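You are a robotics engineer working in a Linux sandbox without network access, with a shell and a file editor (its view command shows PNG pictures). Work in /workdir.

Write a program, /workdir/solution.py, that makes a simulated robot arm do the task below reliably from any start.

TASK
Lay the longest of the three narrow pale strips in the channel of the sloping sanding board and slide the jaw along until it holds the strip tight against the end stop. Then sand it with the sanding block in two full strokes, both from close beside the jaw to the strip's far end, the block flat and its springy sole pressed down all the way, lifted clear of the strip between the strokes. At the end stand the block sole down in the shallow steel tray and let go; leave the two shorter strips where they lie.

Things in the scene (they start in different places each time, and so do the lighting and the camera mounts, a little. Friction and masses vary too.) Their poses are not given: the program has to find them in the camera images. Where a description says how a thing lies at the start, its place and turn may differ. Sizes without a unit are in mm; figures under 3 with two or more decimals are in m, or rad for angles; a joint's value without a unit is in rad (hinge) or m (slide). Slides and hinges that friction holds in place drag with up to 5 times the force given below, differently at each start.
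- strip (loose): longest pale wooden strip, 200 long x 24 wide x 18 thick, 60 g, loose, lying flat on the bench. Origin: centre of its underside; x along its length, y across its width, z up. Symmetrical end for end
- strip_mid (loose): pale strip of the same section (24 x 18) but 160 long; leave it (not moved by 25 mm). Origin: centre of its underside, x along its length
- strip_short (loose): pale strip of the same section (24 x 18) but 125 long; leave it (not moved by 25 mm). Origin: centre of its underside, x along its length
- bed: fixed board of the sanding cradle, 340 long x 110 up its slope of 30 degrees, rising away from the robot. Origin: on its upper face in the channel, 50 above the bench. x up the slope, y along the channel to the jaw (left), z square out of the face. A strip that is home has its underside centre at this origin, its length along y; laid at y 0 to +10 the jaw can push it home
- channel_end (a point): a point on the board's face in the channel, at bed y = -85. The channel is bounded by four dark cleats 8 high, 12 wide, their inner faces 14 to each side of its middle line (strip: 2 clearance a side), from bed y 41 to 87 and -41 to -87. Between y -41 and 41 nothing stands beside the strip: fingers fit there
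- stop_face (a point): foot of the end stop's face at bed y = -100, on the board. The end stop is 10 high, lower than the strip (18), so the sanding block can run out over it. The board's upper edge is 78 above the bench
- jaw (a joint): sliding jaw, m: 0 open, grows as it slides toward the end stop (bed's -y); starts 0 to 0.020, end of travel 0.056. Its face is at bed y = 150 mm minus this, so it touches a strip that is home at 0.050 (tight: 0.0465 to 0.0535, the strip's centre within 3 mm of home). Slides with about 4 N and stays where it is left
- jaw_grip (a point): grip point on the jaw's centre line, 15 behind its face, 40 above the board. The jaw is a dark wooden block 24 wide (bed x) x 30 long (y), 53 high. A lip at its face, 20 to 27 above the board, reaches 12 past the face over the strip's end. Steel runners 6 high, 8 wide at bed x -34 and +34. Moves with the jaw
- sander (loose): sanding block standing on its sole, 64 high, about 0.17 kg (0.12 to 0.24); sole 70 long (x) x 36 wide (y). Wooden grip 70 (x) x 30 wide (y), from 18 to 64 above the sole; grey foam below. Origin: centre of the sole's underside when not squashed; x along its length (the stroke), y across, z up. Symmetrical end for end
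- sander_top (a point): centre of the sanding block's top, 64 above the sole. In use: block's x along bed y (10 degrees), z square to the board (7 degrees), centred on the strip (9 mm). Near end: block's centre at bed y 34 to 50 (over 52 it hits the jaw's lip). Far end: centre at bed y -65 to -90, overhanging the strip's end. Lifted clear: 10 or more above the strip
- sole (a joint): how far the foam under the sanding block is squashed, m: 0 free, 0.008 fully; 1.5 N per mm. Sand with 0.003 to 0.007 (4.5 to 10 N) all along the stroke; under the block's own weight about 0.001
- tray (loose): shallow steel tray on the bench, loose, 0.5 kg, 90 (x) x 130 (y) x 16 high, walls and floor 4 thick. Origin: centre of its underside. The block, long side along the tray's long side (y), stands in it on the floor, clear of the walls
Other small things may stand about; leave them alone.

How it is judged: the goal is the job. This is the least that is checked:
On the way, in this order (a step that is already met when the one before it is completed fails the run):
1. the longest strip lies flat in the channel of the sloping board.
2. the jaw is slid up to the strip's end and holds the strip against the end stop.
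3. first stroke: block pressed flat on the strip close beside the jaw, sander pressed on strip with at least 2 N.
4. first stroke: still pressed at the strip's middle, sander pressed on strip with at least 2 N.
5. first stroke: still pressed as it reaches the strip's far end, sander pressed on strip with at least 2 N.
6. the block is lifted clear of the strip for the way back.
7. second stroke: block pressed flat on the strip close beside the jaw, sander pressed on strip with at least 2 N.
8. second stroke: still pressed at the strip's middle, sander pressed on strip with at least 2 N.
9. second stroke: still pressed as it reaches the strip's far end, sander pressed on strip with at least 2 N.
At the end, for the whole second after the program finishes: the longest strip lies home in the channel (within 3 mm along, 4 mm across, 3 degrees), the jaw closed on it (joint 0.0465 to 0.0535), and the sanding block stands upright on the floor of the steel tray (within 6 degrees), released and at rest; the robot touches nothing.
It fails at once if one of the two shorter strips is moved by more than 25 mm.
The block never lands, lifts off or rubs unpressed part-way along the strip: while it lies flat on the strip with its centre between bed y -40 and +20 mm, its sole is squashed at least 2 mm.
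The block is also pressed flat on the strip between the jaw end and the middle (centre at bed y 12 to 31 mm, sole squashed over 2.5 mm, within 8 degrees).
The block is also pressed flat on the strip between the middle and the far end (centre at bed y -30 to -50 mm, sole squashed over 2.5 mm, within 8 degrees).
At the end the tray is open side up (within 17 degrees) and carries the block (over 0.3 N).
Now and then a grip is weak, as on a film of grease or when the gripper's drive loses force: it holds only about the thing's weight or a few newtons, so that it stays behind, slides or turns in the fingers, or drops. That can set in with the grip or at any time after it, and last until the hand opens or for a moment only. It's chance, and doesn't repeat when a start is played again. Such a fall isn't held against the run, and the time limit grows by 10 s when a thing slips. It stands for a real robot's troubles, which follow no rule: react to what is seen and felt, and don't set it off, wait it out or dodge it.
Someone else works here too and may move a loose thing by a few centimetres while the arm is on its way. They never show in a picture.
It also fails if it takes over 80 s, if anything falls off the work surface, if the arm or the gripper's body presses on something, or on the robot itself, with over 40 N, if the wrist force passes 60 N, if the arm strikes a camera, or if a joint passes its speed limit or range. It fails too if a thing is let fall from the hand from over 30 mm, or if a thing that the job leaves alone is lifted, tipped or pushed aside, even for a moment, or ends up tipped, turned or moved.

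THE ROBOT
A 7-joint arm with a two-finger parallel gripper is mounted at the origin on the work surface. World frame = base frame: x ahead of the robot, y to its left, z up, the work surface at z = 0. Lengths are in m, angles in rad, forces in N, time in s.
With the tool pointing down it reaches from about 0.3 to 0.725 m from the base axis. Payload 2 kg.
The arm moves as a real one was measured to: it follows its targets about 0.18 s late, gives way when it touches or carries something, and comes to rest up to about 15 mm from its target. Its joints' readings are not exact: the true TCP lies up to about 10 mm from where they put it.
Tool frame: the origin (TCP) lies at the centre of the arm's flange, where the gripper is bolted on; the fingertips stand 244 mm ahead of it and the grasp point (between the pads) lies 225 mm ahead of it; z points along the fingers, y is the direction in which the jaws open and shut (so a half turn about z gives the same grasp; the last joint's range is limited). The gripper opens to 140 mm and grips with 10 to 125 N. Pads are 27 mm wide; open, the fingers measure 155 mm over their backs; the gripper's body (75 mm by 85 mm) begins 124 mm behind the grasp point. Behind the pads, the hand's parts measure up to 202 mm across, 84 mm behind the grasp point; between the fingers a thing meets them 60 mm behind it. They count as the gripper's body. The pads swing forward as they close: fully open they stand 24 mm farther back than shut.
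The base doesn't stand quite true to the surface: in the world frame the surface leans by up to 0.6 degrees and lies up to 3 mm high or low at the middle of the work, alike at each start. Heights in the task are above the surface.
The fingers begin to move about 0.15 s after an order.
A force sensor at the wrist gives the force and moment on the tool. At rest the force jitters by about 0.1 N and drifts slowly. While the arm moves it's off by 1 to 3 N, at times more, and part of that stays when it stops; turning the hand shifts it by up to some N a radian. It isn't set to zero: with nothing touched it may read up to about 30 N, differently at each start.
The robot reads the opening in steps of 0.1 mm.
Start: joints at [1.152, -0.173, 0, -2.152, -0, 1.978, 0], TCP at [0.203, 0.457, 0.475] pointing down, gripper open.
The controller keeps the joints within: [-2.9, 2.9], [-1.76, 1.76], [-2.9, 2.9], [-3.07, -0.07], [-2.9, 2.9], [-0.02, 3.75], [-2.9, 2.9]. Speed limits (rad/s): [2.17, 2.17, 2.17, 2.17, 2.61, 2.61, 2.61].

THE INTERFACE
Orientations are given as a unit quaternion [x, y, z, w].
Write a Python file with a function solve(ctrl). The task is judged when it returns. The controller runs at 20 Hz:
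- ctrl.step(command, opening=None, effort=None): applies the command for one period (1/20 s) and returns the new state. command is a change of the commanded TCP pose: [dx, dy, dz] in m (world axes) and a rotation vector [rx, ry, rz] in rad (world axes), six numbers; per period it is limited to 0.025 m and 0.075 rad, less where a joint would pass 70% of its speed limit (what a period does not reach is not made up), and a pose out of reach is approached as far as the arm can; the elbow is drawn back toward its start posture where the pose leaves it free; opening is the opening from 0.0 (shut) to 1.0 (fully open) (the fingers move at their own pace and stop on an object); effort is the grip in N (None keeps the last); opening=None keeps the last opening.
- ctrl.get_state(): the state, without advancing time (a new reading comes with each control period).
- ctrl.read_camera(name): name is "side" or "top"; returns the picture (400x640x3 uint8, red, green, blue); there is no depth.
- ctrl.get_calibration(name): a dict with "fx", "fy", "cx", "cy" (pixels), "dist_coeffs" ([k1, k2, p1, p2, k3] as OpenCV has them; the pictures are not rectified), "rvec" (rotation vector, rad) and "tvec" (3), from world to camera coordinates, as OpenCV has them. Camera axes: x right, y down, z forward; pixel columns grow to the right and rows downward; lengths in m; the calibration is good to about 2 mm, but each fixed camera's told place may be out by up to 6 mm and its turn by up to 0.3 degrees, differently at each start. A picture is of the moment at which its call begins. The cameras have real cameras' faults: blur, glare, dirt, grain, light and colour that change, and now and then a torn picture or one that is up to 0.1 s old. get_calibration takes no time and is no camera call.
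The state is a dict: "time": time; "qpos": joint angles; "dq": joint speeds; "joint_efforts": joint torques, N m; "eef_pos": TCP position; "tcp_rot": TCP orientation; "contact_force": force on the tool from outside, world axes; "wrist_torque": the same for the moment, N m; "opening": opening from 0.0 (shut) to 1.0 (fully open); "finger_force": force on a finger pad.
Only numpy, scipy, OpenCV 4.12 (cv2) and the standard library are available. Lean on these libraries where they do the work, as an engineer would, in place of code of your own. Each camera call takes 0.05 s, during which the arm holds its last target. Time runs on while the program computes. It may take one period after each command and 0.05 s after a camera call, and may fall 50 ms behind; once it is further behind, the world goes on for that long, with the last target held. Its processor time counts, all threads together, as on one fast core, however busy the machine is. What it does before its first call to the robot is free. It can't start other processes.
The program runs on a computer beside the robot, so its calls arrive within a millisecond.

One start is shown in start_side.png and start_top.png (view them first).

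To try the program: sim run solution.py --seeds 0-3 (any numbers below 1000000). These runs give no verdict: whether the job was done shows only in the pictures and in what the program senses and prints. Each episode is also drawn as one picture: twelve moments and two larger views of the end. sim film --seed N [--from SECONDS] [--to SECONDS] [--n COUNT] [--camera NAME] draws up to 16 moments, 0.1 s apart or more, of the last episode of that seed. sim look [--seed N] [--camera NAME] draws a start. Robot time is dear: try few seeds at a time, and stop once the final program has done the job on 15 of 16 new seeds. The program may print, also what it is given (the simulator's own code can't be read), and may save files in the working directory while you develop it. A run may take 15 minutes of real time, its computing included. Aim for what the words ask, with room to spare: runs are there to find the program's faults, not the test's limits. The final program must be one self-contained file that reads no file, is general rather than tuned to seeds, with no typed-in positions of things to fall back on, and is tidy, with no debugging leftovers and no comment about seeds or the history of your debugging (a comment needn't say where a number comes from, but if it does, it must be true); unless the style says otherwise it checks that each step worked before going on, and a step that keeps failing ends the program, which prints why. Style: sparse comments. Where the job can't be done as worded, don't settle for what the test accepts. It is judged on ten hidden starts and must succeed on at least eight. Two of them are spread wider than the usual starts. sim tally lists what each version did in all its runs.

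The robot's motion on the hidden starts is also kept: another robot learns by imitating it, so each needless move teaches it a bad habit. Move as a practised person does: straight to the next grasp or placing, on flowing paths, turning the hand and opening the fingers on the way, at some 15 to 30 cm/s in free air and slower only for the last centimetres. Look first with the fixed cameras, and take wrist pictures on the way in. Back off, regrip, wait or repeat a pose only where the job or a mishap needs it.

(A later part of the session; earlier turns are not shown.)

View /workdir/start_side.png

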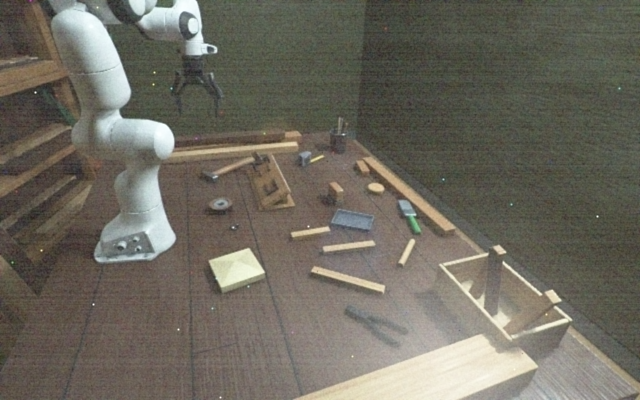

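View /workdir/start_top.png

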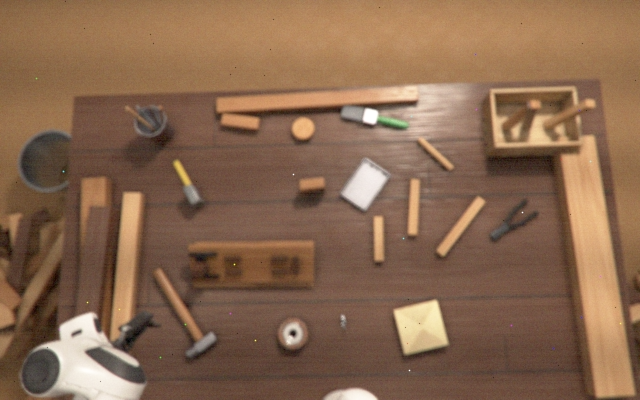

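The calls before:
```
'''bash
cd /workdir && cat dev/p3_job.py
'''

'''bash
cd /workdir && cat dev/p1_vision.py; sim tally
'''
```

```text


# ---------------------------------------------------------------- the job

ALONG_CHANNEL = turn(np.pi / 2 * EZ)
STRIP_TOP, LAID_AT, DIP = 0.018, 0.007, np.radians(13)
JAW_SHUT, BEHIND_JAW, PUSH_HEIGHT = 0.130, 0.196, 0.036
NEAR_END, FAR_END, LIFT = 0.042, -0.078, 0.018
SOLE_RATE, SQUASH = 1500.0, 0.005
THICKNESS = {"strip": 0.024, "block": 0.030}
GRIP_FORCE, TRAVEL_HEIGHT, TRIES = 70, 0.12, 4


class Mishap(Exception):
    """A step went wrong in a way that another try may put right."""


class Job:
    def __init__(self, ctrl):
        self.cameras = {n: Camera(n, ctrl.get_calibration(n), blur) for n, blur in (("top", 1.4), ("side", 1.0))}
        self.arm = Arm(ctrl, self.guard)
        self.lookout, self.held, self.taken_from, self.strokes = self.arm.hand, None, None, 0
        self.offset, self.force_limit, self.stood, self.strip_grip = np.zeros(3), None, {}, None
        pictures = self.pictures(3)
        for picture in pictures:
            picture.camera.backdrop = picture.image
        self.poses, self.looks = survey(*pictures), {}
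        for name in ("strip", "block", "tray"):
            self.memorise(name, pictures)

    def guard(self):
        if self.held and self.arm.opening < THICKNESS[self.held] - 0.01:
            name, self.held = self.held, None
            raise Mishap(f"the {name} slipped from the fingers")
        if self.force_limit and np.linalg.norm(self.arm.force) > self.force_limit:
            raise Mishap("the hand met something")

    def place(self, name):
        """A thing's pose, corrected by what touch has shown of the cameras' error."""
        return Pose(self.poses[name].p - self.offset, self.poses[name].R)

    def on_bed(self, y, z, x=0.0, dip=0.0):
        return self.place("bed") @ Pose([x, y, z], turn(dip * EY) @ ALONG_CHANNEL)

    def where(self):
        """The carried frame's place in the board's axes."""
        return self.place("bed").inv()(self.arm.frame.p)

    def obstacles(self, *ignored):
        bed = self.place("bed")
        return [(bed, box((-55, 55), (-155, 185), (-30, 4))), (bed, box((-12, 12), (88, 180), (0, 53))),
                *[(self.place(n), LOOSE[n][0].points) for n in LOOSE if n not in ignored]]

    # ---- seeing

    def pictures(self, count, names=("top", "side")):
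        frames = [[self.arm.photo(n) for n in names] for _ in range(count)]
        return [Picture(self.cameras[n], f) for n, f in zip(names, zip(*frames))]

    def mask(self, picture, name):
        """Hide the robot and whatever else may stand between the camera and the named thing."""
        picture.hidden[:] = 0
        cube = 2 * CORNERS - 1.0
        hand = self.arm.hand.moved(np.r_[self.offset, 0, 0, 0])
        links = [*chain(self.arm.q)[1:5, :3, 3], hand(-0.33 * EZ), hand(-0.28 * EZ)]
        for a, b in zip(links, links[1:]):
            hide(picture, np.r_[a + 0.06 * cube, b + 0.06 * cube])
        side = self.arm.opening / MM / 2
        for part in [box((-38, 38), (-44, 44), (-240, -115)),
                     *[box((-18, 18), (s * side, s * (side + 40)), (-140, -42)) for s in (-1, 1)],
                     *[box((-16, 16), (s * side, s * (side + 10)), (-45, 19)) for s in (-1, 1)]]:
            hide(picture, hand(part), 2)
        if self.held == name:
            return
        if self.held:
            hide(picture, (hand @ self.arm.grip.inv())(LOOSE[self.held][0].points), 3)
        eye, bed, spot = picture.camera.pose.p, self.poses["bed"], self.poses[name].p
        if spot[1] > bed.p[1] - 0.1 and spot[2] < 0.02:
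            hide(picture, bed(BED.points[:32]), 1)
        for other in set(LOOSE) - {name, self.held}:
            if "strip" in other or np.linalg.norm(self.poses[other].p - eye) < np.linalg.norm(spot - eye):
                hide(picture, self.poses[other](LOOSE[other][0].points), 1)

    def memorise(self, name, pictures):
        for picture in pictures:
            self.mask(picture, name)
            self.looks[name, picture.camera.name] = Look(picture, LOOSE[name][0], self.poses[name])

    def clearest_view(self, name):
        shares = {}
        for camera in self.cameras.values():
            blank = SimpleNamespace(camera=camera, hidden=np.zeros(camera.backdrop.shape[:2], np.uint8))
            self.mask(blank, name)
            corners = self.poses[name](LOOSE[name][0].points)
            spots = np.linspace(corners, corners[::-1], 7).reshape(-1, 3)
            u, v = np.clip(camera.project(spots).astype(int), 0, np.array(blank.hidden.shape[::-1]) - 1).T
            shares[camera.name] = 1 - blank.hidden[v, u].mean()
        best = "top" if shares["top"] > min(0.9, shares["side"]) else "side"
        return best if shares[best] > 0.5 else None

    def has_moved(self, name, view):
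        """Take one picture, and update the thing's pose if it is plainly somewhere else."""
        picture, = self.pictures(1, [view])
        self.mask(picture, name)
        look, old = self.looks[name, view], self.poses[name]
        stayed, _ = look.match(picture, old, 0.002)
        score, pose = look.match(picture, old, 0.05)
        if score < 0.75:
            score, pose = look.match(picture, old, 0.07, np.radians([-30, -20, -10, 0, 10, 20, 30]))
        change = old.to(pose)
        print(f"  look {self.arm.time:.2f} {name} {view} {stayed:.2f} -> {score:.2f}", np.round(change[[0, 1, 5]] * [1e3, 1e3, 57], 1)) if stayed < 0.75 or score > stayed + 0.02 else 0  # DEV
        if score < max(0.6, stayed + 0.03) or np.linalg.norm(change[:2]) < 0.007 and abs(change[5]) < 0.25:
            return False
        self.poses[name] = look.match(picture, pose, 0.004, np.radians([-6, -3, 0, 3, 6]))[1]
        return True

    def watch(self, name, until):
        """Run the queued moves with an eye on a thing; True as soon as it has been moved."""
        arm, due = self.arm, 0.0
        while arm.left > until:
            view = None
            if arm.left < 2.2 and arm.clock >= due:
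                due = arm.clock + min(0.45, max(arm.left - until - 0.08, 0.2))
                view = self.clearest_view(name)
            arm.tick(hold=view is not None)
            if view and self.has_moved(name, view):
                return True
        return False

    def see(self, name, spread, axes):
        """Refine a thing's pose with one picture from each camera. The score is 0 if neither can see it."""
        pictures = self.pictures(1)
        for picture in pictures:
            self.mask(picture, name)
        DUMP(self, pictures, self.poses[name])  # DEV
        pose, scores = fit(pictures, LOOSE[name][0], self.poses[name], spread, (2, 2, 1, 1, 0), axes, backdrop=True)
        return pose, scores.max()

    def find_nearby(self, name):
        """Whether the thing still stands on the bench about where it was taken from."""
        self.poses[name] = self.stood[name]
        view = self.clearest_view(name)
        if view is None:
            return False
        picture, = self.pictures(3, [view])
        self.mask(picture, name)
        score, pose = self.looks[name, view].match(picture, self.poses[name], 0.04, np.radians(np.arange(-20, 21, 4)))
        print(f"nearby {view} {score:.2f}", np.round(self.poses[name].to(pose) * 1e3))  # DEV
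        if score > 0.75:
            self.poses[name] = pose
        return score > 0.75

    def find_anew(self, name):
        """Withdraw from the cameras' view and look for a thing everywhere."""
        arm, level = self.arm, self.stood[name].p[2]
        arm.carry(grip_on(name, 0.0))
        arm.shift(max(TRAVEL_HEIGHT + 0.02 - arm.goal[2], 0.0) * EZ)
        arm.go(min(turns(self.lookout @ arm.grip.inv(), arm.goal[5]),
                   key=lambda c: walk(arm.q_goal, arm.grip, [arm.goal, c])[1]))
        arm.run()
        top, side = self.pictures(3)
        pose, score = find_loose(top, name, level)
        print(f"found {name} {score:.2f}", pose.p.round(3))  # DEV
        if name == "strip" and score < 0.9:
            pose, score = find_on_board(top, side, self.poses["bed"])
            print(f"on board {score:.2f}", self.poses["bed"].inv()(pose.p).round(4))  # DEV
            score += 0.1
        if score < 0.82:
            raise Failure(f"the {name} is not to be seen the right way up")
        self.poses[name] = pose
        self.memorise(name, (top, side))

    # ---- choosing how to hold things

    def leans(self, name, stations):
        """Leans of the hand along the channel that keep the arm from folding up on itself, with their costs."""
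        way, options = [coordinates(pose, np.pi / 2) for pose in stations], []
        for side, count in ((1, 2), (-1, 1)):
            q, costs = np.array([0.2, -0.1, 0, -2.3, 0, 2.2, -1.3]), []
            for lean in side * np.radians(np.arange(50, -1 if side > 0 else 0, -10)):
                grip, elbows = grip_on(name, lean), []
                start = coordinates(kinematics(q)[0] @ grip.inv(), np.pi / 2)
                for a, b in zip([start, *way], way):
                    q = trace(q, grip, a, b)[0][-1]
                    elbows.append(q[3])
                away_from_jaw = name == "strip" and lean < 0
                costs.append((150 * max(-2.87 - min(elbows), 0) ** 2 + 2 * lean ** 2 + 2 * away_from_jaw, lean))
            options += sorted(costs)[:count]
        return sorted(options)

    def room(self, name, c, lean, flip):
        """The opening and the grasp's place along the thing that leave the fingers most room."""
        obstacles, options = self.obstacles(name), []
        for along, spare in product((0, -0.01, 0.01) if name == "strip" else (0,), (0.018, 0.015, 0.012, 0.009)):
            width = THICKNESS[name] + 2 * spare
            room = clearance(pose_at(c) @ grip_on(name, lean, flip, along), width, obstacles)
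            options.append((min(room - 0.002, spare) - 0.2 * abs(along), width, along))
            if options[0][0] == 0.018:
                break
        return max(options)

    def plan(self, name, stations):
        """The cheapest way to take a thing, work with it on the board and, for the block, put it in the tray."""
        arm, plans = self.arm, []
        for (fold, lean), flip in product(self.leans(name, stations), (0, 1)):
            grip = grip_on(name, lean, flip)
            start = arm.as_carried(grip)
            for pick in turns(self.place(name), start[5]):
                swing = abs(pick[5] - start[5])
                if abs(arm.q[6] - (pick[5] - start[5])) > 5.0 or fold + swing + 2 > min(plans, default=[25])[0]:
                    continue
                q, cost = walk(arm.q, grip, [start, raised(pick, TRAVEL_HEIGHT), pick])
                if cost + fold + 1 > min(plans, default=[25])[0]:
                    continue
                cost += fold + 400 * max(0.012 - self.room(name, pick, lean, flip)[0], 0)
                for work in turns(stations[0], pick[5], 2 * np.pi):
                    way = [coordinates(pose, work[5]) for pose in stations]
                    over = [np.r_[c[:2], TRAVEL_HEIGHT, c[3:]] for c in (pick, work)]
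                    q_work, extra = walk(q, grip, [pick, *over, *way])
                    if name == "block" and cost + extra < min(plans, default=[25])[0]:
                        extra += self.tray_turn(q_work, grip, way[-1])[0]
                    plans.append((cost + extra, lean, flip, pick[5] - start[5], work[5] - pick[5]))
        print(f"plan {arm.time:.2f}", name, np.round(sorted(plans)[:2], 2).tolist())  # DEV
        if min(plans, default=[25])[0] >= 25:
            raise Failure(f"there is no way to reach the {name} and work with it")
        return min(plans)[1:]

    def tray_spot(self):
        return self.place("tray") @ Pose([0, 0, 0.004], ALONG_CHANNEL)

    def tray_turn(self, q, grip, start):
        obstacles, lifted = self.obstacles("tray", "block"), np.r_[start[:2], TRAVEL_HEIGHT, start[3:]]
        return min((walk(q, grip, [start, lifted, raised(c, TRAVEL_HEIGHT), c])[1]
                    + 400 * max(0.012 - clearance(pose_at(c) @ grip, 0.055, obstacles), 0), c[5])
                   for c in turns(self.tray_spot(), start[5]))

    # ---- handling

    def weak(self):
        return self.arm.squeeze < GRIP_FORCE / 2

    def grasp(self, name):
        arm = self.arm
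        for _ in range(TRIES):
            arm.fingers(0.0, speed=0.08, effort=GRIP_FORCE)
            while self.weak() and arm.width > 0:
                arm.tick()
            arm.wait(0.1)
            print(f"grasp {arm.time:.2f} {arm.opening * 1e3:.1f} {arm.squeeze:.0f}")  # DEV
            if not -0.0055 < arm.opening - THICKNESS[name] < 0.003:
                break
            if not self.weak():
                self.held = name
                return
            self.let_go(THICKNESS[name] + 0.016)
        self.let_go(THICKNESS[name] + 0.02)
        raise Mishap(f"the fingers got no proper hold of the {name}")

    def let_go(self, width):
        arm, self.held = self.arm, None
        arm.relax()
        arm.fingers(width, speed=0.08)
        for _ in range(20):
            arm.tick()
            if arm.opening > width - 0.005:
                break

    def approach(self, name, spot, over, above, until):
        """Travel to a spot and down, following the named thing if it is moved. Returns the spot's coordinates."""
        arm = self.arm
        for _ in range(2 * TRIES):
            c = spot()
            arm.go(raised(c, over))
            arm.go(raised(c, above))
            if not self.watch(name, until):
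                return c
            over = np.clip(arm.aim(arm.clock)[2] - c[2], 0.08, over)
            arm.brake(0.6)
        raise Failure(f"the {name} keeps moving")

    def pick(self, name, stations):
        """Take a thing from the bench. Returns the yaw at which to bring it to the board."""
        arm = self.arm
        lean, flip, turn_to, turn_on = self.plan(name, stations)
        arm.carry(grip_on(name, lean, flip))
        yaw, over = arm.goal[5] + turn_to, TRAVEL_HEIGHT - (name == "block") * 0.015
        if np.linalg.norm((arm.goal[:3] - self.place(name).p)[:2]) < 0.05:
            over = max(arm.goal[2], 0.08)
        elif arm.goal[2] < over:
            arm.shift(max(over - arm.goal[2], 0.03) * EZ + 0.008 * self.poses["bed"].R[:, 1])
            arm.wait(0.2)

        def spot():
            c = min(turns(self.place(name), yaw), key=lambda c: abs(c[5] - yaw))
            _, width, along = self.room(name, c, lean, flip)
            arm.fingers(width)
            return np.r_[pose_at(c)(along * EX), c[3:]]

        self.force_limit, self.stood[name] = 22, self.poses[name]
        if name == "strip":
            c = self.approach(name, spot, over, 0.004, 0.3)
            self.force_limit = None
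            touched = arm.feel(-EZ, 0.03, 2.0)
            sunk = 0.004 + pad_retreat(arm.opening) * np.cos(lean)
            level = arm.frame.p[2] + sunk
            print("touch", np.round((arm.frame.p + sunk * EZ - c[:3]) * 1e3, 1))  # DEV
            arm.relax()
            if not touched or level - c[2] > 0.011:
                raise Mishap("the fingertips did not reach the bench beside the strip")
            self.offset = self.offset + (c[2] - level) * EZ
            arm.shift(sunk * EZ)
        else:
            c = self.approach(name, spot, over, 0.0, 0.5)
            arm.run()
            self.force_limit, level = None, c[2]
        self.stood[name] = self.poses[name]
        self.grasp(name)
        self.taken_from = np.r_[c[:2], level, c[3:]]
        frame = arm.frame
        print("in hand", np.round((frame.p - self.taken_from[:3]) * 1e3, 1))  # DEV
        arm.carry(Pose([*frame.p[:2], level], frame.R).inv() @ arm.hand)
        self.taken_from[5] = arm.goal[5]
        return arm.goal[5] + turn_on

    def near_source(self):
        return np.linalg.norm(self.arm.frame.p[:2] - self.taken_from[:2]) < 0.025

    def bring(self, target, yaw):
        """Carry the held thing up, across and down, until it has nearly reached a pose over the board."""
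        arm, end = self.arm, coordinates(target, yaw)
        arm.shift((TRAVEL_HEIGHT - arm.goal[2]) * EZ)
        arm.go(raised(end, TRAVEL_HEIGHT - end[2]))
        arm.go(end, blend=0.45)
        self.force_limit = 22
        while arm.left > 0.35:
            if self.weak() and (self.held == "block" or self.near_source()):
                raise Mishap(f"the grip on the {self.held} is weak")
            arm.tick()
        self.force_limit = None

    def put_down(self, reach, highest=np.inf):
        """Lower the held thing until it stands, let go and rise. Returns the pose in which it stood."""
        arm, name = self.arm, self.held
        if not arm.feel(-EZ, reach, 2.0) or arm.frame.p[2] > highest:
            raise Mishap(f"the {name} did not come to stand where it should")
        stood = arm.frame
        self.let_go(THICKNESS[name] + 0.026)
        arm.shift(0.085 * EZ)
        arm.run()
        return stood

    def persist(self, name, step):
        """Do a step. After a mishap, put the thing back or find it again, and try anew."""
        arm = self.arm
        for attempt in range(TRIES):
            try:
                if attempt:
                    self.recover(name)
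                return step()
            except Mishap as mishap:
                print(f"{arm.time:.1f} s: {mishap}")
                self.force_limit = None
                arm.relax()
                arm.brake()
        raise Failure(f"the work with the {name} keeps going wrong")

    def recover(self, name):
        arm = self.arm
        if self.held:
            if not self.near_source():
                arm.shift(max(TRAVEL_HEIGHT - arm.goal[2], 0) * EZ)
                arm.go(raised(self.taken_from, TRAVEL_HEIGHT))
            arm.go(raised(self.taken_from, np.clip(arm.goal[2] - self.taken_from[2], 0.0, 0.02)))
            self.put_down(0.05)
        else:
            arm.fingers(THICKNESS[name] + 0.026)
            arm.shift(max(0.085 - arm.goal[2], 0.03) * EZ)
            arm.run()
        if np.linalg.norm(arm.frame.p[:2] - self.stood[name].p[:2]) > 0.06 or not self.find_nearby(name):
            self.find_anew(name)

    # ---- the strip and the jaw

    def lay_strip(self):
        if self.poses["strip"].p[2] < 0.02:
            hover = self.on_bed(LAID_AT, 0.019, -0.005, DIP)
            yaw = self.pick("strip", [self.on_bed(LAID_AT, 0.035, 0, DIP), self.on_bed(LAID_AT, 0.003, 0, DIP)])
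            self.strip_grip = self.arm.grip
            self.bring(hover, yaw)
            self.seat_strip()
        elif not self.in_channel(self.poses["strip"]):
            self.retake_strip()
            self.seat_strip()
        self.reach_behind_jaw()
        self.arm.run(until=0.55)
        seen, score = self.see("strip", [0.008, 0.008, 0.006, 0.02, 0.04, 0.04], self.poses["strip"].R)
        print(f"check {self.arm.time:.2f} {score:.2f}")  # DEV
        if score < 0.6 or not self.in_channel(seen):
            raise Mishap("the strip is not seen flat in the channel")

    def in_channel(self, strip):
        place = self.poses["bed"].inv() @ strip
        x, y, z = place.p
        print("  at", np.round(place.p * 1e3, 1), np.round(place.R[[0, 2], 0] * 57, 1))  # DEV
        return abs(x + 0.001) < 0.004 and -0.005 < y < 0.025 and z < 0.0045 and np.abs(place.R[[0, 2], 0]).max() < 0.035

    def seat_strip(self):
        """Dip the strip's upper edge into the channel, slide it up to the cleats and let it settle flat."""
        arm, bed = self.arm, self.poses["bed"]
        up_slope, _, normal = bed.R.T
        for retry in ((LAID_AT + 0.008, 0.02, -0.01), (LAID_AT - 0.008, 0.02, -0.01), None):
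            if not arm.feel(-normal, 0.03, 2.0):
                raise Mishap("the strip did not meet the board")
            print(f"strip down {arm.time:.2f}", np.round(self.where() * 1e3, 1))  # DEV
            arm.creep(up_slope, 0.022, 0.02)
            while arm.left > 0 and -arm.force @ up_slope < min(2.0 + 0.7 * max(arm.force @ normal, 2), 8):
                arm.load = arm.load + 0.15 * (arm.force @ normal - 3) * normal
                arm.tick(loose=normal)
            met = arm.left > 0
            arm.stay()
            arm.load = -3.5 * normal
            for _ in range(4):
                arm.tick(loose=normal)
            wall, y, height = self.where()
            print(f"wall {arm.time:.2f}", met, np.round(self.where() * 1e3, 1), np.round(bed.R.T @ arm.force, 1))  # DEV
            if height < 0.0085:
                break
            if retry is None:
                raise Mishap("the strip does not go into the channel")
            arm.relax()
            arm.go(self.on_bed(*retry, DIP))
        if met and not self.weak():
            self.offset = self.offset + up_slope * np.clip(0.0005 - wall, -0.008, 0.008)
        self.let_go(0.036)
        self.poses["strip"] = bed @ Pose([-0.001, y, 0], ALONG_CHANNEL)

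    def retake_strip(self):
        """Take the strip from where it lies amiss on the board and hold it over the channel."""
        arm, seen = self.arm, self.poses["bed"].inv() @ self.poses["strip"]
        x, y, _ = seen.p
        askew = np.arctan(-seen.R[0, 0] / seen.R[1, 0])
        if max(abs(x), abs(y - LAID_AT)) > 0.04 or abs(askew) > 0.5:
            raise Failure("the strip lies on the board where the fingers cannot take it")
        beside = np.clip(y, -0.015, 0.015) - y
        arm.carry(Pose([beside, 0, 0], np.eye(3)) @ self.strip_grip)
        spot = self.on_bed(y, 0.006, x).moved(np.r_[0, 0, 0, askew * self.poses["bed"].R[:, 2]])
        spot = spot @ Pose([0, 0, 0], turn(DIP * EX))
        c = min(turns(spot, arm.goal[5], 2 * np.pi), key=lambda c: walk(arm.q, arm.grip, [arm.goal, c])[1])
        arm.fingers(0.046)
        arm.go(raised(c, 0.08))
        arm.go(raised(c, 0.012))
        arm.feel(-EZ, 0.012, 2.0)
        arm.relax()
        self.grasp("strip")
        arm.shift(0.025 * EZ)
        arm.go(self.on_bed(LAID_AT, 0.022, -0.005, DIP), blend=0.3)

    def reach_behind_jaw(self):
        """Queue the way over the jaw, the leading corner of the shut fingers being the carried point."""
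        arm = self.arm
        _, along, normal = self.poses["bed"].R.T
        flip, options = int(arm.hand.R[:, 0] @ along < 0), []
        for lean, upright in product(np.radians([8, 20, 30]), (DIP, 2 * DIP)):
            R, tilt = leaning(lean, flip), turn(upright * EX)
            corner = TIP * R[:, 2] - HALF_PAD * np.array([np.cos(lean), 0, -np.sin(lean)])
            grip, over = Pose(-tilt @ corner, tilt @ R), 0.067 + 2 * HALF_PAD * np.sin(lean)
            start = arm.as_carried(grip)
            way = [coordinates(self.on_bed(*s), start[5]) for s in ((BEHIND_JAW, over), (JAW_SHUT, PUSH_HEIGHT))]
            options.append((walk(arm.q, grip, [start, raised(start, 0.05), *way])[1], over, grip))
        _, over, grip = min(options, key=lambda o: o[0])
        arm.carry(grip)
        arm.shift(max(over - self.where()[2], 0) * arm.hand.R[:, 2] / (arm.hand.R[:, 2] @ normal))
        arm.go(self.on_bed(BEHIND_JAW, over), blend=0.55)
        arm.go(self.on_bed(BEHIND_JAW, PUSH_HEIGHT), blend=0.45)
        arm.wait(0.55)
        arm.fingers(0.003, effort=20)

    def close_jaw(self):
        """Push until the jaw stands still under clearly more force than it took to slide it."""
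        arm, along = self.arm, self.poses["bed"].R[:, 1]
        arm.creep(-along, 0.25, 0.05)
        arm.tare()
        drag, trail = 0.0, deque([np.inf], maxlen=5)
        while arm.left > 0:
            y, push = self.where()[1], arm.force @ along
            trail.append(y)
            if y > JAW_SHUT + 0.014:
                drag = max(drag, push)
            elif push > drag + 6 and trail[0] - y < 0.0015:
                break
            if push > 38:
                break
            arm.base[:3] += along * max(-arm.error[:3] @ along - 0.006, 0)
            arm.load = arm.load + 0.35 * (-0.7 * max(push - 1, 0) * along - arm.load)
            arm.tick()
        y += push * 1e-4
        print(f"jaw end {arm.time:.2f} y {y * 1e3:.1f} push {push:.1f} drag {drag:.1f}")  # DEV
        arm.stay(along)
        arm.relax()
        arm.wait(0.15)
        if abs(y - JAW_SHUT) > 0.012:
            raise Failure("the jaw did not close on the strip")
        self.offset = self.offset + along * (JAW_SHUT - y)
        self.poses["strip"] = self.poses["bed"] @ Pose([0, 0, 0], ALONG_CHANNEL)

    # ---- the block

    def stroke(self, expected):
        """Press the block down and draw it to the far end. Returns the height at which it felt the strip."""
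        arm = self.arm
        _, along, normal = self.poses["bed"].R.T
        if self.weak():
            raise Mishap("the grip on the block is weak")
        if not arm.feel(-normal, 0.024, 2.0):
            raise Mishap("the block did not meet the strip")
        level = self.where()[2]
        surface = first = level + arm.force @ normal / SOLE_RATE
        if abs(first - expected) > 0.006:
            raise Mishap("the block sits wrongly in the fingers")
        depth, under_way, steady, sound = surface - level, False, 0, True
        for _ in range(110):
            pressed, (_, y, z) = arm.force @ normal, self.where()
            surface = max(surface + 0.12 * (z + pressed / SOLE_RATE - surface), first - 0.006)
            depth = min(depth + 0.001, SQUASH)
            arm.base[:3] += normal * (surface - depth - level)
            level = surface - depth
            rub = 0.7 * arm.load @ along - 0.24 * arm.force @ along
            arm.load = rub * along - SOLE_RATE * depth * normal
            sound = sound and not self.weak() and abs(surface - first) < 0.004 and (pressed > 3.5 or not under_way)
            if under_way and y < FAR_END + 0.003 and arm.left < 0.1 or not (under_way or sound):
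                break
            steady = steady + 1 if pressed > 0.8 * SOLE_RATE * SQUASH else 0
            if steady >= 2 and not under_way:
                under_way = True
                arm.shift(along * (FAR_END - NEAR_END), speed=0.09)
            arm.tick()
        print(f"stroke {arm.time:.2f} surface {first * 1e3:.1f} {surface * 1e3:.1f}")  # DEV
        arm.relax()
        if not (sound and y < FAR_END + 0.01):
            raise Mishap("the block gave way in the fingers")
        return surface

    def sand(self):
        """Do the strokes that are still due and stand the block in the tray."""
        arm, hover = self.arm, STRIP_TOP + LIFT
        if self.strokes == 2 and self.block_in_tray():
            return
        stations = [self.on_bed(*s) for s in ((NEAR_END, hover), (FAR_END, STRIP_TOP), (FAR_END, hover))]
        yaw, surface = self.pick("block", stations), STRIP_TOP
        if self.strokes < 2:
            self.bring(self.on_bed(NEAR_END, surface + 0.012), yaw)
        while self.strokes < 2:
            surface = self.stroke(surface)
            self.strokes += 1
            if self.strokes < 2:
                arm.go(self.on_bed(FAR_END, surface + LIFT))
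                arm.go(self.on_bed(NEAR_END, surface + LIFT))
                arm.go(self.on_bed(NEAR_END, surface + 0.009))
        self.stow_block()

    def block_in_tray(self):
        place = self.poses["tray"].inv() @ self.poses["block"]
        return np.abs(place.p[:2]).max() < 0.018 and abs(place.R[1, 0]) > 0.95

    def stow_block(self):
        arm = self.arm
        yaw = self.tray_turn(arm.q, arm.grip, arm.goal)[1]
        arm.shift((TRAVEL_HEIGHT - arm.goal[2]) * EZ)
        c = self.approach("tray", lambda: min(turns(self.tray_spot(), yaw), key=lambda c: abs(c[5] - yaw)),
                          TRAVEL_HEIGHT - 0.01, 0.012, 0.4)
        stood = self.put_down(0.035, c[2] + 0.008)
        print(f"tray {arm.time:.2f}", np.round((stood.p - c[:3]) * 1e3, 1))  # DEV
        self.poses["block"] = stood.moved(np.r_[self.offset, 0, 0, 0])
        seen, score = self.see("block", ON_BENCH, np.eye(3))
        print(f"block check {score:.2f}", np.round(self.poses["block"].to(seen) * 1e3))  # DEV
        if 0 < score < 0.55 or np.linalg.norm(seen.p - self.poses["block"].p) > 0.012:
            raise Mishap("the block is not seen standing in the tray")


def solve(ctrl):
    try:
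        job = Job(ctrl)
        job.persist("strip", job.lay_strip)
        job.close_jaw()
        job.persist("block", job.sand)
    except Failure as reason:
        print("Stopped:", reason)
def DUMP(job, pictures, guess):  # DEV
    import pickle  # DEV
    key = '%.4f' % job.arm.ctrl.get_calibration('top')['tvec'][2]  # DEV
    D = lambda p: (p.p, p.R)  # DEV
    pickle.dump(dict(t=job.arm.time, held=job.held, guess=D(guess), bed=D(job.poses['bed']), pics=[(p.camera.name, job.arm.ctrl.get_calibration(p.camera.name), D(p.camera.pose), p.camera.backdrop.astype(np.uint8), p.image.astype(np.uint8), p.hidden) for p in pictures]), open('data/dump_%s_%05.1f.pkl' % (key, job.arm.time), 'wb'))  # DEV
```

```text
from collections import deque, namedtuple
from itertools import product
from types import SimpleNamespace

import cv2
import numpy as np
from scipy.interpolate import PchipInterpolator
from scipy.optimize import least_squares
from scipy.spatial.transform import Rotation as Rot

cv2.setNumThreads(1)
MM = 1e-3
EX, EY, EZ = np.eye(3)
SLOPE = Rot.from_euler("y", -30, degrees=True).as_matrix()


class Failure(Exception):
    pass


def turn(v):
    return cv2.Rodrigues(np.asarray(v, float))[0]


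def turn_between(a, b):
    return Rot.from_matrix(b @ a.T).as_rotvec()


class Pose:
    def __init__(self, p, R):
        self.p, self.R = np.array(p, float), np.array(R, float)

    @staticmethod
    def flat(x, y, yaw, z=0.0):
        return Pose([x, y, z], turn(yaw * EZ))

    def __matmul__(self, other):
        return Pose(self.p + self.R @ other.p, self.R @ other.R)

    def __call__(self, points):
        return np.asarray(points) @ self.R.T + self.p

    def inv(self):
        return Pose(-self.R.T @ self.p, self.R.T)

    def moved(self, d):
        """Shifted by d[:3] and turned about its own origin by d[3:], in world axes."""
        return Pose(self.p + d[:3], turn(d[3:]) @ self.R)

    def to(self, other):
        return np.r_[other.p - self.p, turn_between(self.R, other.R)]

    @property
    def yaw(self):
        return np.arctan2(self.R[1, 0], self.R[0, 0])


CORNERS = np.array([[i, j, k] for i in (0, 1) for j in (0, 1) for k in (0, 1)])
FACES = np.array([[0, 1, 3, 2], [4, 5, 7, 6], [0, 1, 5, 4], [2, 3, 7, 6], [0, 2, 6, 4], [1, 3, 7, 5]])


def box(x, y, z):
    """Corners of a box, from its extents in mm."""
    return np.array([x, y, z], float)[np.arange(3), CORNERS] * MM


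class Shape:
    """Boxes as (material, corners), drawn in order."""

    def __init__(self, *parts):
        self.points = np.vstack([corners for _, corners in parts])
        self.faces = np.vstack([FACES + 8 * i for i in range(len(parts))])
        self.labels = np.concatenate([1 + 6 * m + np.arange(6) for m, _ in parts])
        self.centres = self.points[self.faces].mean(1)
        self.normals = self.centres - np.repeat([c.mean(0) for _, c in parts], 6, axis=0)


def strip_shape(length):
    return Shape((0, box((-length / 2, length / 2), (-12, 12), (0, 18))))


BED = Shape(
    (0, box((-65, 65), (-155, 185), (-50, -42)) @ SLOPE),
    (1, box((22, 40), (-143, 173), (-42, 0)) @ SLOPE),
    (1, box((-38, 30), (-150, 180), (-25, -13))),
    (2, box((-55, 55), (-155, 185), (-13, 0))),
    *[(3, box(x, (107, 183), (0, 6))) for x in ((30, 38), (-38, -30))],
    (4, box((-30, 30), (140, 170), (0, 6))),
    (5, box((-12, 12), (140, 170), (0, 53))),
    *[(6, box(x, y, (0, 8))) for y in ((41, 87), (-87, -41)) for x in ((14, 26), (-26, -14))],
    (6, box((-25, 25), (-117, -100), (0, 10))))
STRIPS = {n: strip_shape(n) for n in (200, 160, 125)}
BLOCK = Shape((0, box((-35, 35), (-18, 18), (0, 17))), (1, box((-35, 35), (-15, 15), (17, 63))))
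TRAY = Shape((0, box((-45, 45), (-65, 65), (0, 16))), (1, box((-41, 41), (-61, 61), (15.9, 16))))


class Camera:
    def __init__(self, name, cal, blur):
        self.name, self.blur, self.backdrop = name, blur, None
        self.focal = np.array([cal["fx"], cal["fy"]])
        self.centre = np.array([cal["cx"], cal["cy"]])
        self.dist = np.asarray(cal["dist_coeffs"], float)
        self.pose = Pose(np.ravel(cal["tvec"]), turn(np.ravel(cal["rvec"]))).inv()

    def project(self, points, pose=None):
        pose = pose or self.pose
        c = (points - pose.p) @ pose.R
        x, y = c[..., 0] / c[..., 2], c[..., 1] / c[..., 2]
        k1, k2, p1, p2, k3 = self.dist
        r2 = x * x + y * y
        k = 1 + r2 * (k1 + r2 * (k2 + r2 * k3))
        u = x * k + 2 * p1 * x * y + p2 * (r2 + 2 * x * x)
        v = y * k + 2 * p2 * x * y + p1 * (r2 + 2 * y * y)
        return np.stack([u, v], -1) * self.focal + self.centre


class Picture:
    def __init__(self, camera, frames, hidden=None):
        self.camera = camera
        image = np.median(frames, 0) if len(frames) > 1 else frames[0]
        image = image.astype(np.uint8)
        smooth = cv2.medianBlur(image, 3)
        image = np.where(cv2.absdiff(image, smooth) > 60, smooth, image)
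        self.image = cv2.GaussianBlur(image.astype(np.float32), (0, 0), 0.6)
        self.hidden = np.zeros(image.shape[:2], np.uint8) if hidden is None else hidden


def render(camera, shape, pose, origin, size, blur):
    """How much of each pixel of a window the background and each visible kind of face cover."""
    fine = 4
    (w, h), pixels = size, camera.project(pose(shape.points)) - origin
    pixels = np.round(((pixels + 0.5) * fine - 0.5) * 16).astype(np.int32)
    eye = pose.inv()(camera.pose.p)
    shown = np.einsum("ij,ij->i", shape.normals, eye - shape.centres) > 0
    kinds, labels = np.unique(shape.labels[shown], return_inverse=True)
    canvas = np.zeros((h * fine, w * fine), np.uint8)
    for face, label in zip(shape.faces[shown], labels):
        cv2.fillConvexPoly(canvas, pixels[face], int(label) + 1, cv2.LINE_8, 4)
    cover = np.dstack([cv2.resize(cv2.compare(canvas, k, cv2.CMP_EQ), (w, h), interpolation=cv2.INTER_AREA)
                       for k in range(len(kinds) + 1)])
    return cv2.GaussianBlur(cover.astype(np.float32) / 255, (0, 0), blur)


Match = namedtuple("Match", "information gradient score")


def compare(picture, shape, pose, soften=0.0, backdrop=False):
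    """Compare a shape, with best-fitting face colours, to a picture.

    With backdrop, the ground around it is explained by the camera's first picture.
    The score is the share of the contrast that the shape accounts for.
    """
    camera = picture.camera
    points = pose(shape.points)
    pixels = camera.project(points)
    rim = int(4 + 2 * soften)
    lo = np.maximum(pixels.min(0).astype(int) - rim, 0)
    hi = np.minimum(pixels.max(0).astype(int) + rim + 2, picture.image.shape[1::-1])
    nothing = Match(np.zeros((6, 6)), np.zeros(6), 0.0)
    if (hi - lo).min() < 4:
        return nothing
    window = np.s_[lo[1]:hi[1], lo[0]:hi[0]]
    cover = render(camera, shape, pose, lo, hi - lo, np.hypot(camera.blur, soften))
    body = cover[..., 0] < 0.5
    free = picture.hidden[window] == 0
    if (body & free).sum() < max(0.3 * body.sum(), 20):
        return nothing
    disc = cv2.getStructuringElement(cv2.MORPH_ELLIPSE, (2 * rim + 1,) * 2)
    v, u = np.nonzero(cv2.dilate(body.astype(np.uint8), disc).astype(bool) & free)

    def sample(image):
        patch = image[window]
        return (cv2.GaussianBlur(patch, (0, 0), soften) if soften else patch)[v, u].astype(float)

    seen = sample(picture.image)
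    uv = (np.c_[u, v] + lo - pixels.mean(0)) / 30
    plane = np.c_[np.ones(len(u)), uv]
    ground = np.c_[plane, sample(camera.backdrop) / 100] if backdrop else plane
    share = cover[v, u].astype(float)
    basis = np.c_[share[:, 1:], share[:, :1] * ground, (1 - share[:, :1]) * uv]
    weight = np.ones(len(u))
    for _ in range(3):
        weighted = basis.T * weight
        gram = weighted @ basis + 1e-2 * np.eye(basis.shape[1])
        colours = np.linalg.solve(gram, weighted @ seen)
        error = seen - basis @ colours
        whiten = np.linalg.cholesky(np.linalg.inv((error.T * weight) @ error / weight.sum() + 2 * np.eye(3)))
        error = error @ whiten
        size = (error ** 2).sum(1)
        weight = 1 / (1 + size / 6)

    n = share.shape[1] - 1
    colours = colours @ whiten
    behind = ground @ colours[n:n + ground.shape[1]] - uv @ colours[-2:]
    slopes = []
    for axis in (1, 0):
        d = np.gradient(cover, axis=axis)[v, u]
        slopes.append(d[:, 1:] @ colours[:n] + d[:, :1] * behind)
    nudges = 1e-4 * np.stack([np.broadcast_to(e, points.shape) for e in np.eye(3)]
                             + [np.cross(e, points - pose.p) for e in np.eye(3)])
    flow = (camera.project(points + nudges) - pixels) / 1e-4
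    flow = np.linalg.pinv(np.c_[np.ones(len(pixels)), (pixels - pixels.mean(0)) / 30], 1e-3) @ flow
    jac = -sum(s[:, :, None] * (plane @ flow[:, :, i].T)[:, None] for i, s in enumerate(slopes)).reshape(-1, 6)
    weighted = jac.T * np.repeat(weight, 3)
    blank = (seen - ground @ np.linalg.lstsq(ground, seen, rcond=None)[0]) @ whiten
    score = 1 - size.sum() / max((blank ** 2).sum(), 1e-6)
    return Match(weighted @ jac, weighted @ error.ravel(), score)


ON_BENCH = np.array([0.05, 0.05, 1e-6, 1e-6, 1e-6, 1.0])
SLIDE = np.array([0.02, 0.02, 1e-6, 1e-6, 1e-6, 1e-4])


def fit(pictures, shape, pose, spread=ON_BENCH, steps=(1, 0, 0), axes=np.eye(3), backdrop=False):
    """Refine a pose from coarse to fine; spread is how far it may be out along and about the axes."""
    axes = np.kron(np.eye(2), axes)
    start, prior = pose, axes * (30 / np.asarray(spread) ** 2) @ axes.T
    for soften in steps:
        parts = [compare(p, shape, pose, soften, backdrop) for p in pictures]
        step = np.linalg.solve(sum(p.information for p in parts) + prior,
                               sum(p.gradient for p in parts) + prior @ pose.to(start))
        pose = pose.moved(step)
    return pose, np.array([p.score for p in parts])


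CELL = 0.004


def plan_view(picture, z, area):
    """The picture as seen straight from above on the level z; rows run along x, columns along y."""
    x, y = np.meshgrid(np.arange(*area[0], CELL), np.arange(*area[1], CELL), indexing="ij")
    where = picture.camera.project(np.dstack([x, y, np.full_like(x, z)])).astype(np.float32)
    return cv2.remap(picture.image, where, None, cv2.INTER_LINEAR, borderMode=cv2.BORDER_REPLICATE)


def rectangles(feature, area, length, width, yaws, count):
    """The best places for a rectangle that stands out from its surroundings on all sides."""
    h, w = feature.shape
    side = int(np.hypot(h, w))
    long, wide = length / CELL, width / CELL
    best, best_yaw = np.full((h, w), -np.inf, np.float32), np.zeros((h, w))
    for yaw in yaws:
        M = cv2.getRotationMatrix2D((w / 2, h / 2), -np.degrees(yaw), 1)
        M[:, 2] += (side - w) / 2, (side - h) / 2
        upright = cv2.warpAffine(feature, M, (side, side), borderMode=cv2.BORDER_REPLICATE)
        along = cv2.blur(upright, (1, int(long / 3) | 1))
        across = cv2.blur(upright, (int(wide * 0.7) | 1, 3))

        def at(image, row, column):
            return np.roll(image, (-round(row), -round(column)), (0, 1))

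        sides = [at(along, 0, s * (wide / 2 - 1.6)) - at(along, 0, s * (wide / 2 + 1.6)) for s in (-1, 1)]
        flank = np.minimum(*sides)
        edges = [at(flank, k * long / 3, 0) for k in (-1, 0, 1)]
        edges += [at(across, s * (long / 2 - 2), 0) - at(across, s * (long / 2 + 2), 0) for s in (-1, 1)]
        score = np.min(edges, 0) + 0.5 * np.mean(edges, 0)
        score = cv2.warpAffine(score, M, (w, h), flags=cv2.WARP_INVERSE_MAP | cv2.INTER_LINEAR)
        best_yaw[score > best] = yaw
        best = np.maximum(best, score)
    found = []
    for _ in range(count):
        _, score, _, (j, i) = cv2.minMaxLoc(best)
        found.append((area[0][0] + i * CELL, area[1][0] + j * CELL, best_yaw[i, j], score))
        cv2.circle(best, (j, i), 8, -1e9, -1)
    return found


def pale(rgb):
    return np.log(rgb[..., 1] + 8)


def woody(rgb):
    return rgb[..., 0] + 0.3 * rgb[..., 1] - rgb[..., 2]


def steely(rgb):
    return np.log((rgb[..., 2] + 8) / (rgb[..., 0] + 8))


AREA = ((0.24, 0.86), (-0.56, 0.52))
HALF_TURN = np.radians(np.arange(0, 180, 7.5))
# shape, look, length along x, width, height
LOOSE = {"strip": (STRIPS[200], pale, 0.200, 0.024, 0.018),
         "strip_mid": (STRIPS[160], pale, 0.160, 0.024, 0.018),
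         "strip_short": (STRIPS[125], pale, 0.125, 0.024, 0.018),
         "tray": (TRAY, steely, 0.090, 0.130, 0.016),
         "block": (BLOCK, woody, 0.070, 0.030, 0.063)}


def find_bed(top):
    """Match the pattern of the board and its dark fittings."""
    def detail(image):
        return cv2.GaussianBlur(image, (0, 0), 0.8) - cv2.GaussianBlur(image, (0, 0), 4)

    plan = plan_view(top, 0.055, AREA)
    plan = detail(woody(plan) + 0.5 * plan[..., 1])
    middle, matches = np.array([52, 30]), []
    for yaw in np.radians(np.arange(-30, 31, 2.5)):
        pattern = np.zeros(2 * middle[::-1] + 1, np.float32)
        for corners, label in zip(BED.points[BED.faces][5::6], BED.labels[5::6]):
            if label // 6 != 2:
                pixels = (corners @ (turn(yaw * EZ) @ SLOPE).T)[:, 1::-1] / CELL + middle
                cv2.fillConvexPoly(pattern, np.int32(pixels * 16), float(label // 6 < 4), cv2.LINE_8, 4)
        _, score, _, (j, i) = cv2.minMaxLoc(cv2.matchTemplate(plan, detail(pattern), cv2.TM_CCOEFF_NORMED))
        x, y = AREA[0][0] + (i + middle[1]) * CELL, AREA[1][0] + (j + middle[0]) * CELL
        matches.append((score, x, y, yaw))
    score, x, y, yaw = max(matches)
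    return Pose.flat(x, y, yaw) @ Pose([0, 0, 0.05], SLOPE), score


def find_loose(top, name, level=0.0):
    shape, look, length, width, height = LOOSE[name]
    places = rectangles(look(plan_view(top, height, AREA)), AREA, length, width, HALF_TURN, 5)
    fits = [fit([top], shape, Pose.flat(x, y, yaw, level), steps=(1, 0, 0)) for x, y, yaw, score in places
            if score >= 0.4 * places[0][3]]
    pose, score = max(fits, key=lambda f: f[1][0])
    return fit([top], shape, pose, steps=(0, 0))[0], score[0]


def find_on_board(top, side, bed):
    """The long strip, lying somewhere on the board."""
    area = bed.p[:2, None] + [[-0.09, 0.09], [-0.2, 0.2]]
    plan = plan_view(top, 0.068, area)
    x, y, yaw, _ = rectangles(pale(plan) + steely(plan) / 2, area, 0.2, 0.022, HALF_TURN, 1)[0]
    x, y, _ = bed.inv()([x, y, 0.068])
    guess = bed @ Pose([x, y, 0.004], turn((yaw - bed.yaw) * EZ))
    pose, scores = fit([top, side], STRIPS[200], guess, [0.02, 0.02, 0.006, 0.05, 0.05, 0.1],
                       (2, 2, 2, 1, 1, 0, 0), bed.R, backdrop=True)
    return pose, scores.mean()


def hide(picture, points, margin=0):
    hull = cv2.convexHull(picture.camera.project(points).round().astype(np.int32))
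    cv2.fillConvexPoly(picture.hidden, hull, 1)
    if margin:
        cv2.polylines(picture.hidden, [hull], True, 1, 2 * margin)


def survey(top, side):
    """Find everything, and correct both cameras' poses so that their pictures agree."""
    bed, score = find_bed(top)
    bed, _ = fit([top], BED, bed, steps=(1, 0, 0, 0))
    bed_side, _ = fit([side], BED, bed, SLIDE, steps=(2, 2, 2, 1, 1))
    bed_side, match = fit([side], BED, bed_side, steps=(0, 0, 0))
    if not (score > 0.25 and match[0] > 0.45):
        raise Failure("the sanding board is not seen")
    poses = {"bed": bed}
    marks = [(bed(p), bed_side(p), 0.12) for p in ([0, -0.07, 0], [0, 0.07, 0])]
    for name, (shape, *_, height) in LOOSE.items():
        pose, score = find_loose(top, name)
        if not score > 0.8:
            raise Failure(f"the {name} is not seen")
        side.hidden[:] = 0
        if pose.p[1] > bed.p[1] - 0.1:
            hide(side, bed_side(BED.points[:32]), 1)
        other, match = fit([side], shape, Pose(pose.p + bed_side.p - bed.p, pose.R), SLIDE, (2, 1, 1, 0, 0))
        poses[name] = pose
        if match[0] > 0.7:
            marks.append((pose(0.6 * height * EZ), other(0.6 * height * EZ), 0.3 if height == 0.018 else 0.6))
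    side.hidden[:] = 0
    cameras = top.camera, side.camera
    *points, noise = map(np.array, zip(*marks))
    seen = [c.project(p) for c, p in zip(cameras, points)]

    def mounts(x):
        return [c.pose.moved(d * np.repeat([0.003, 0.0025], 3)) for c, d in zip(cameras, x[:12].reshape(2, 6))]

    def misfit(x):
        true = points[0] + np.c_[x[15:].reshape(-1, 2), x[12] + 2 * (points[0] - bed.p)[:, :2] @ x[13:15]] * 0.002
        errors = [(c.project(true, m) - s) / noise[:, None] for c, m, s in zip(cameras, mounts(x), seen)]
        return np.r_[np.ravel(errors), x[:15]]

    x = least_squares(misfit, np.zeros(15 + 2 * len(marks)), loss="soft_l1", f_scale=2, ftol=1e-3).x
    change = mounts(x)[0] @ top.camera.pose.inv()
    top.camera.pose, side.camera.pose = mounts(x)
    for name, pose in poses.items():
        p = change(pose.p)
        level = (x[12] + 2 * (p - bed.p)[:2] @ x[13:15]) * 0.002 + pose.p[2]
        ray = p - top.camera.pose.p
        poses[name] = Pose(p + ray * (level - p[2]) / ray[2], turn(change.yaw * EZ) @ pose.R)
    poses["bed"], _ = fit([top, side], BED, poses["bed"], [0.01, 0.01, 0.003, 0.005, 0.005, 0.05], (0, 0))
    return poses


def texture(image, hidden):
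    """Local brightness and colour contrast, little affected by the lighting; zero where hidden."""
    red, green, blue = cv2.split(np.log(image + 15))
    free = (hidden == 0).astype(np.float32)[..., None]
    values = np.dstack([(red + green + blue) / 3, 2.5 * (red - blue)]) * free
    around = cv2.blur(values, (15, 15)) / (cv2.blur(free, (15, 15))[..., None] + 1e-3)
    return (values - around) * free, free[..., 0]


class Look:
    """How a thing on the bench appears to one camera, for following it when it is moved."""

    def __init__(self, picture, shape, pose):
        self.camera, self.shape = picture.camera, shape
        self.pixels = self.camera.project(pose(shape.points))
        self.texture, free = texture(picture.image, picture.hidden)
        zone = np.zeros_like(free)
        cv2.fillConvexPoly(zone, cv2.convexHull(self.pixels.round().astype(np.int32)), 1.0)
        self.zone = cv2.dilate(zone, np.ones((5, 5))) * free

    def match(self, picture, pose, reach, yaws=(0.0,)):
        """The best correlation within reach of a pose, and the pose at which it is found."""
        project, points = self.camera.project, self.shape.points
        middle = pose(points.mean(0))
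        flow = (project(middle + MM * np.array([EX, EY])) - project(middle)).T / MM
        pad = np.ceil(reach * np.linalg.norm(flow, axis=1)).astype(int)
        poses = [pose.moved(np.r_[0, 0, 0, yaw * EZ]) for yaw in yaws]
        outlines = np.array([project(p(points)) for p in poses])
        lo, hi = outlines.min((0, 1)).astype(int) - 4, outlines.max((0, 1)).astype(int) + 6
        corner = np.maximum(lo - pad - 7, 0)
        window = np.s_[corner[1]:hi[1] + pad[1] + 7, corner[0]:hi[0] + pad[0] + 7]
        seen, free = texture(picture.image[window], picture.hidden[window])
        best = (0.0, pose)
        if min(free.shape[::-1] - (hi - lo)) < 3:
            return best
        for turned, outline in zip(poses, outlines):
            warp = np.linalg.lstsq(np.c_[self.pixels, np.ones(len(points))], outline - lo, rcond=None)[0].T
            zone, pattern = (cv2.warpAffine(a, warp, tuple(hi - lo)) for a in (self.zone, self.texture))
            power = (pattern ** 2).sum(2) * zone
            cross, own, other = (cv2.matchTemplate(a, b, cv2.TM_CCORR) for a, b in (
                (seen, pattern * zone[..., None]), (free, power), ((seen ** 2).sum(2), zone)))
            own = np.maximum(own, 0.5 * power.sum() + 1e-6)
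            score = cross / np.sqrt(own * np.maximum(other, 0.2 * own))
            v, u = np.indices(score.shape) + (corner - lo)[::-1, None, None]
            allowed = (np.abs(u) <= pad[0]) & (np.abs(v) <= pad[1])
            allowed[[0, -1]] = allowed[:, [0, -1]] = False
            i, j = np.unravel_index(np.where(allowed, score, -1).argmax(), score.shape)
            if allowed[i, j] and score[i, j] > best[0]:
                lines = score[i, j - 1:j + 2], score[i - 1:i + 2, j]
                fine = np.clip([(c - a) / max(4 * b - 2 * a - 2 * c, 1e-6) for a, b, c in lines], -0.5, 0.5)
                shift = np.linalg.solve(flow, fine + [u[i, j], v[i, j]])
                best = (score[i, j], turned.moved(np.r_[shift, 0, 0, 0, 0]))
        return best
version 1, dev/cap.py: 4 runs, on seeds 0-3; peak wrist force 0 N, highest fall 0 mm, largest shift of a thing to be left alone 0 mm
version 2, dev/cap.py: 20 runs, on seeds 4-23; peak wrist force 0 N, highest fall 0 mm, largest shift of a thing to be left alone 0 mm
version 3, dev/x1.py: 2 runs, on seeds 2-3; peak wrist force 8 N, highest fall 0 mm, largest shift of a thing to be left alone 0 mm
version 4, dev/x2.py: 1 runs, on seeds 1; peak wrist force 2 N, highest fall 0 mm, largest shift of a thing to be left alone 0 mm
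version 5, dev/run.py: 1 runs, on seeds 0; peak wrist force 23 N, highest fall 9 mm, largest shift of a thing to be left alone 0 mm
version 6, dev/run.py: 4 runs, on seeds 1-4; peak wrist force 60 N, highest fall 6 mm, largest shift of a thing to be left alone 0 mm
version 7, dev/cal.py: 3 runs, on seeds 4-6; peak wrist force 14 N, highest fall 0 mm, largest shift of a thing to be left alone 0 mm
version 8, dev/run.py: 6 runs, on seeds 2-7; peak wrist force 24 N, highest fall 0 mm, largest shift of a thing to be left alone 0 mm
The program as it stands hasn't run.
```

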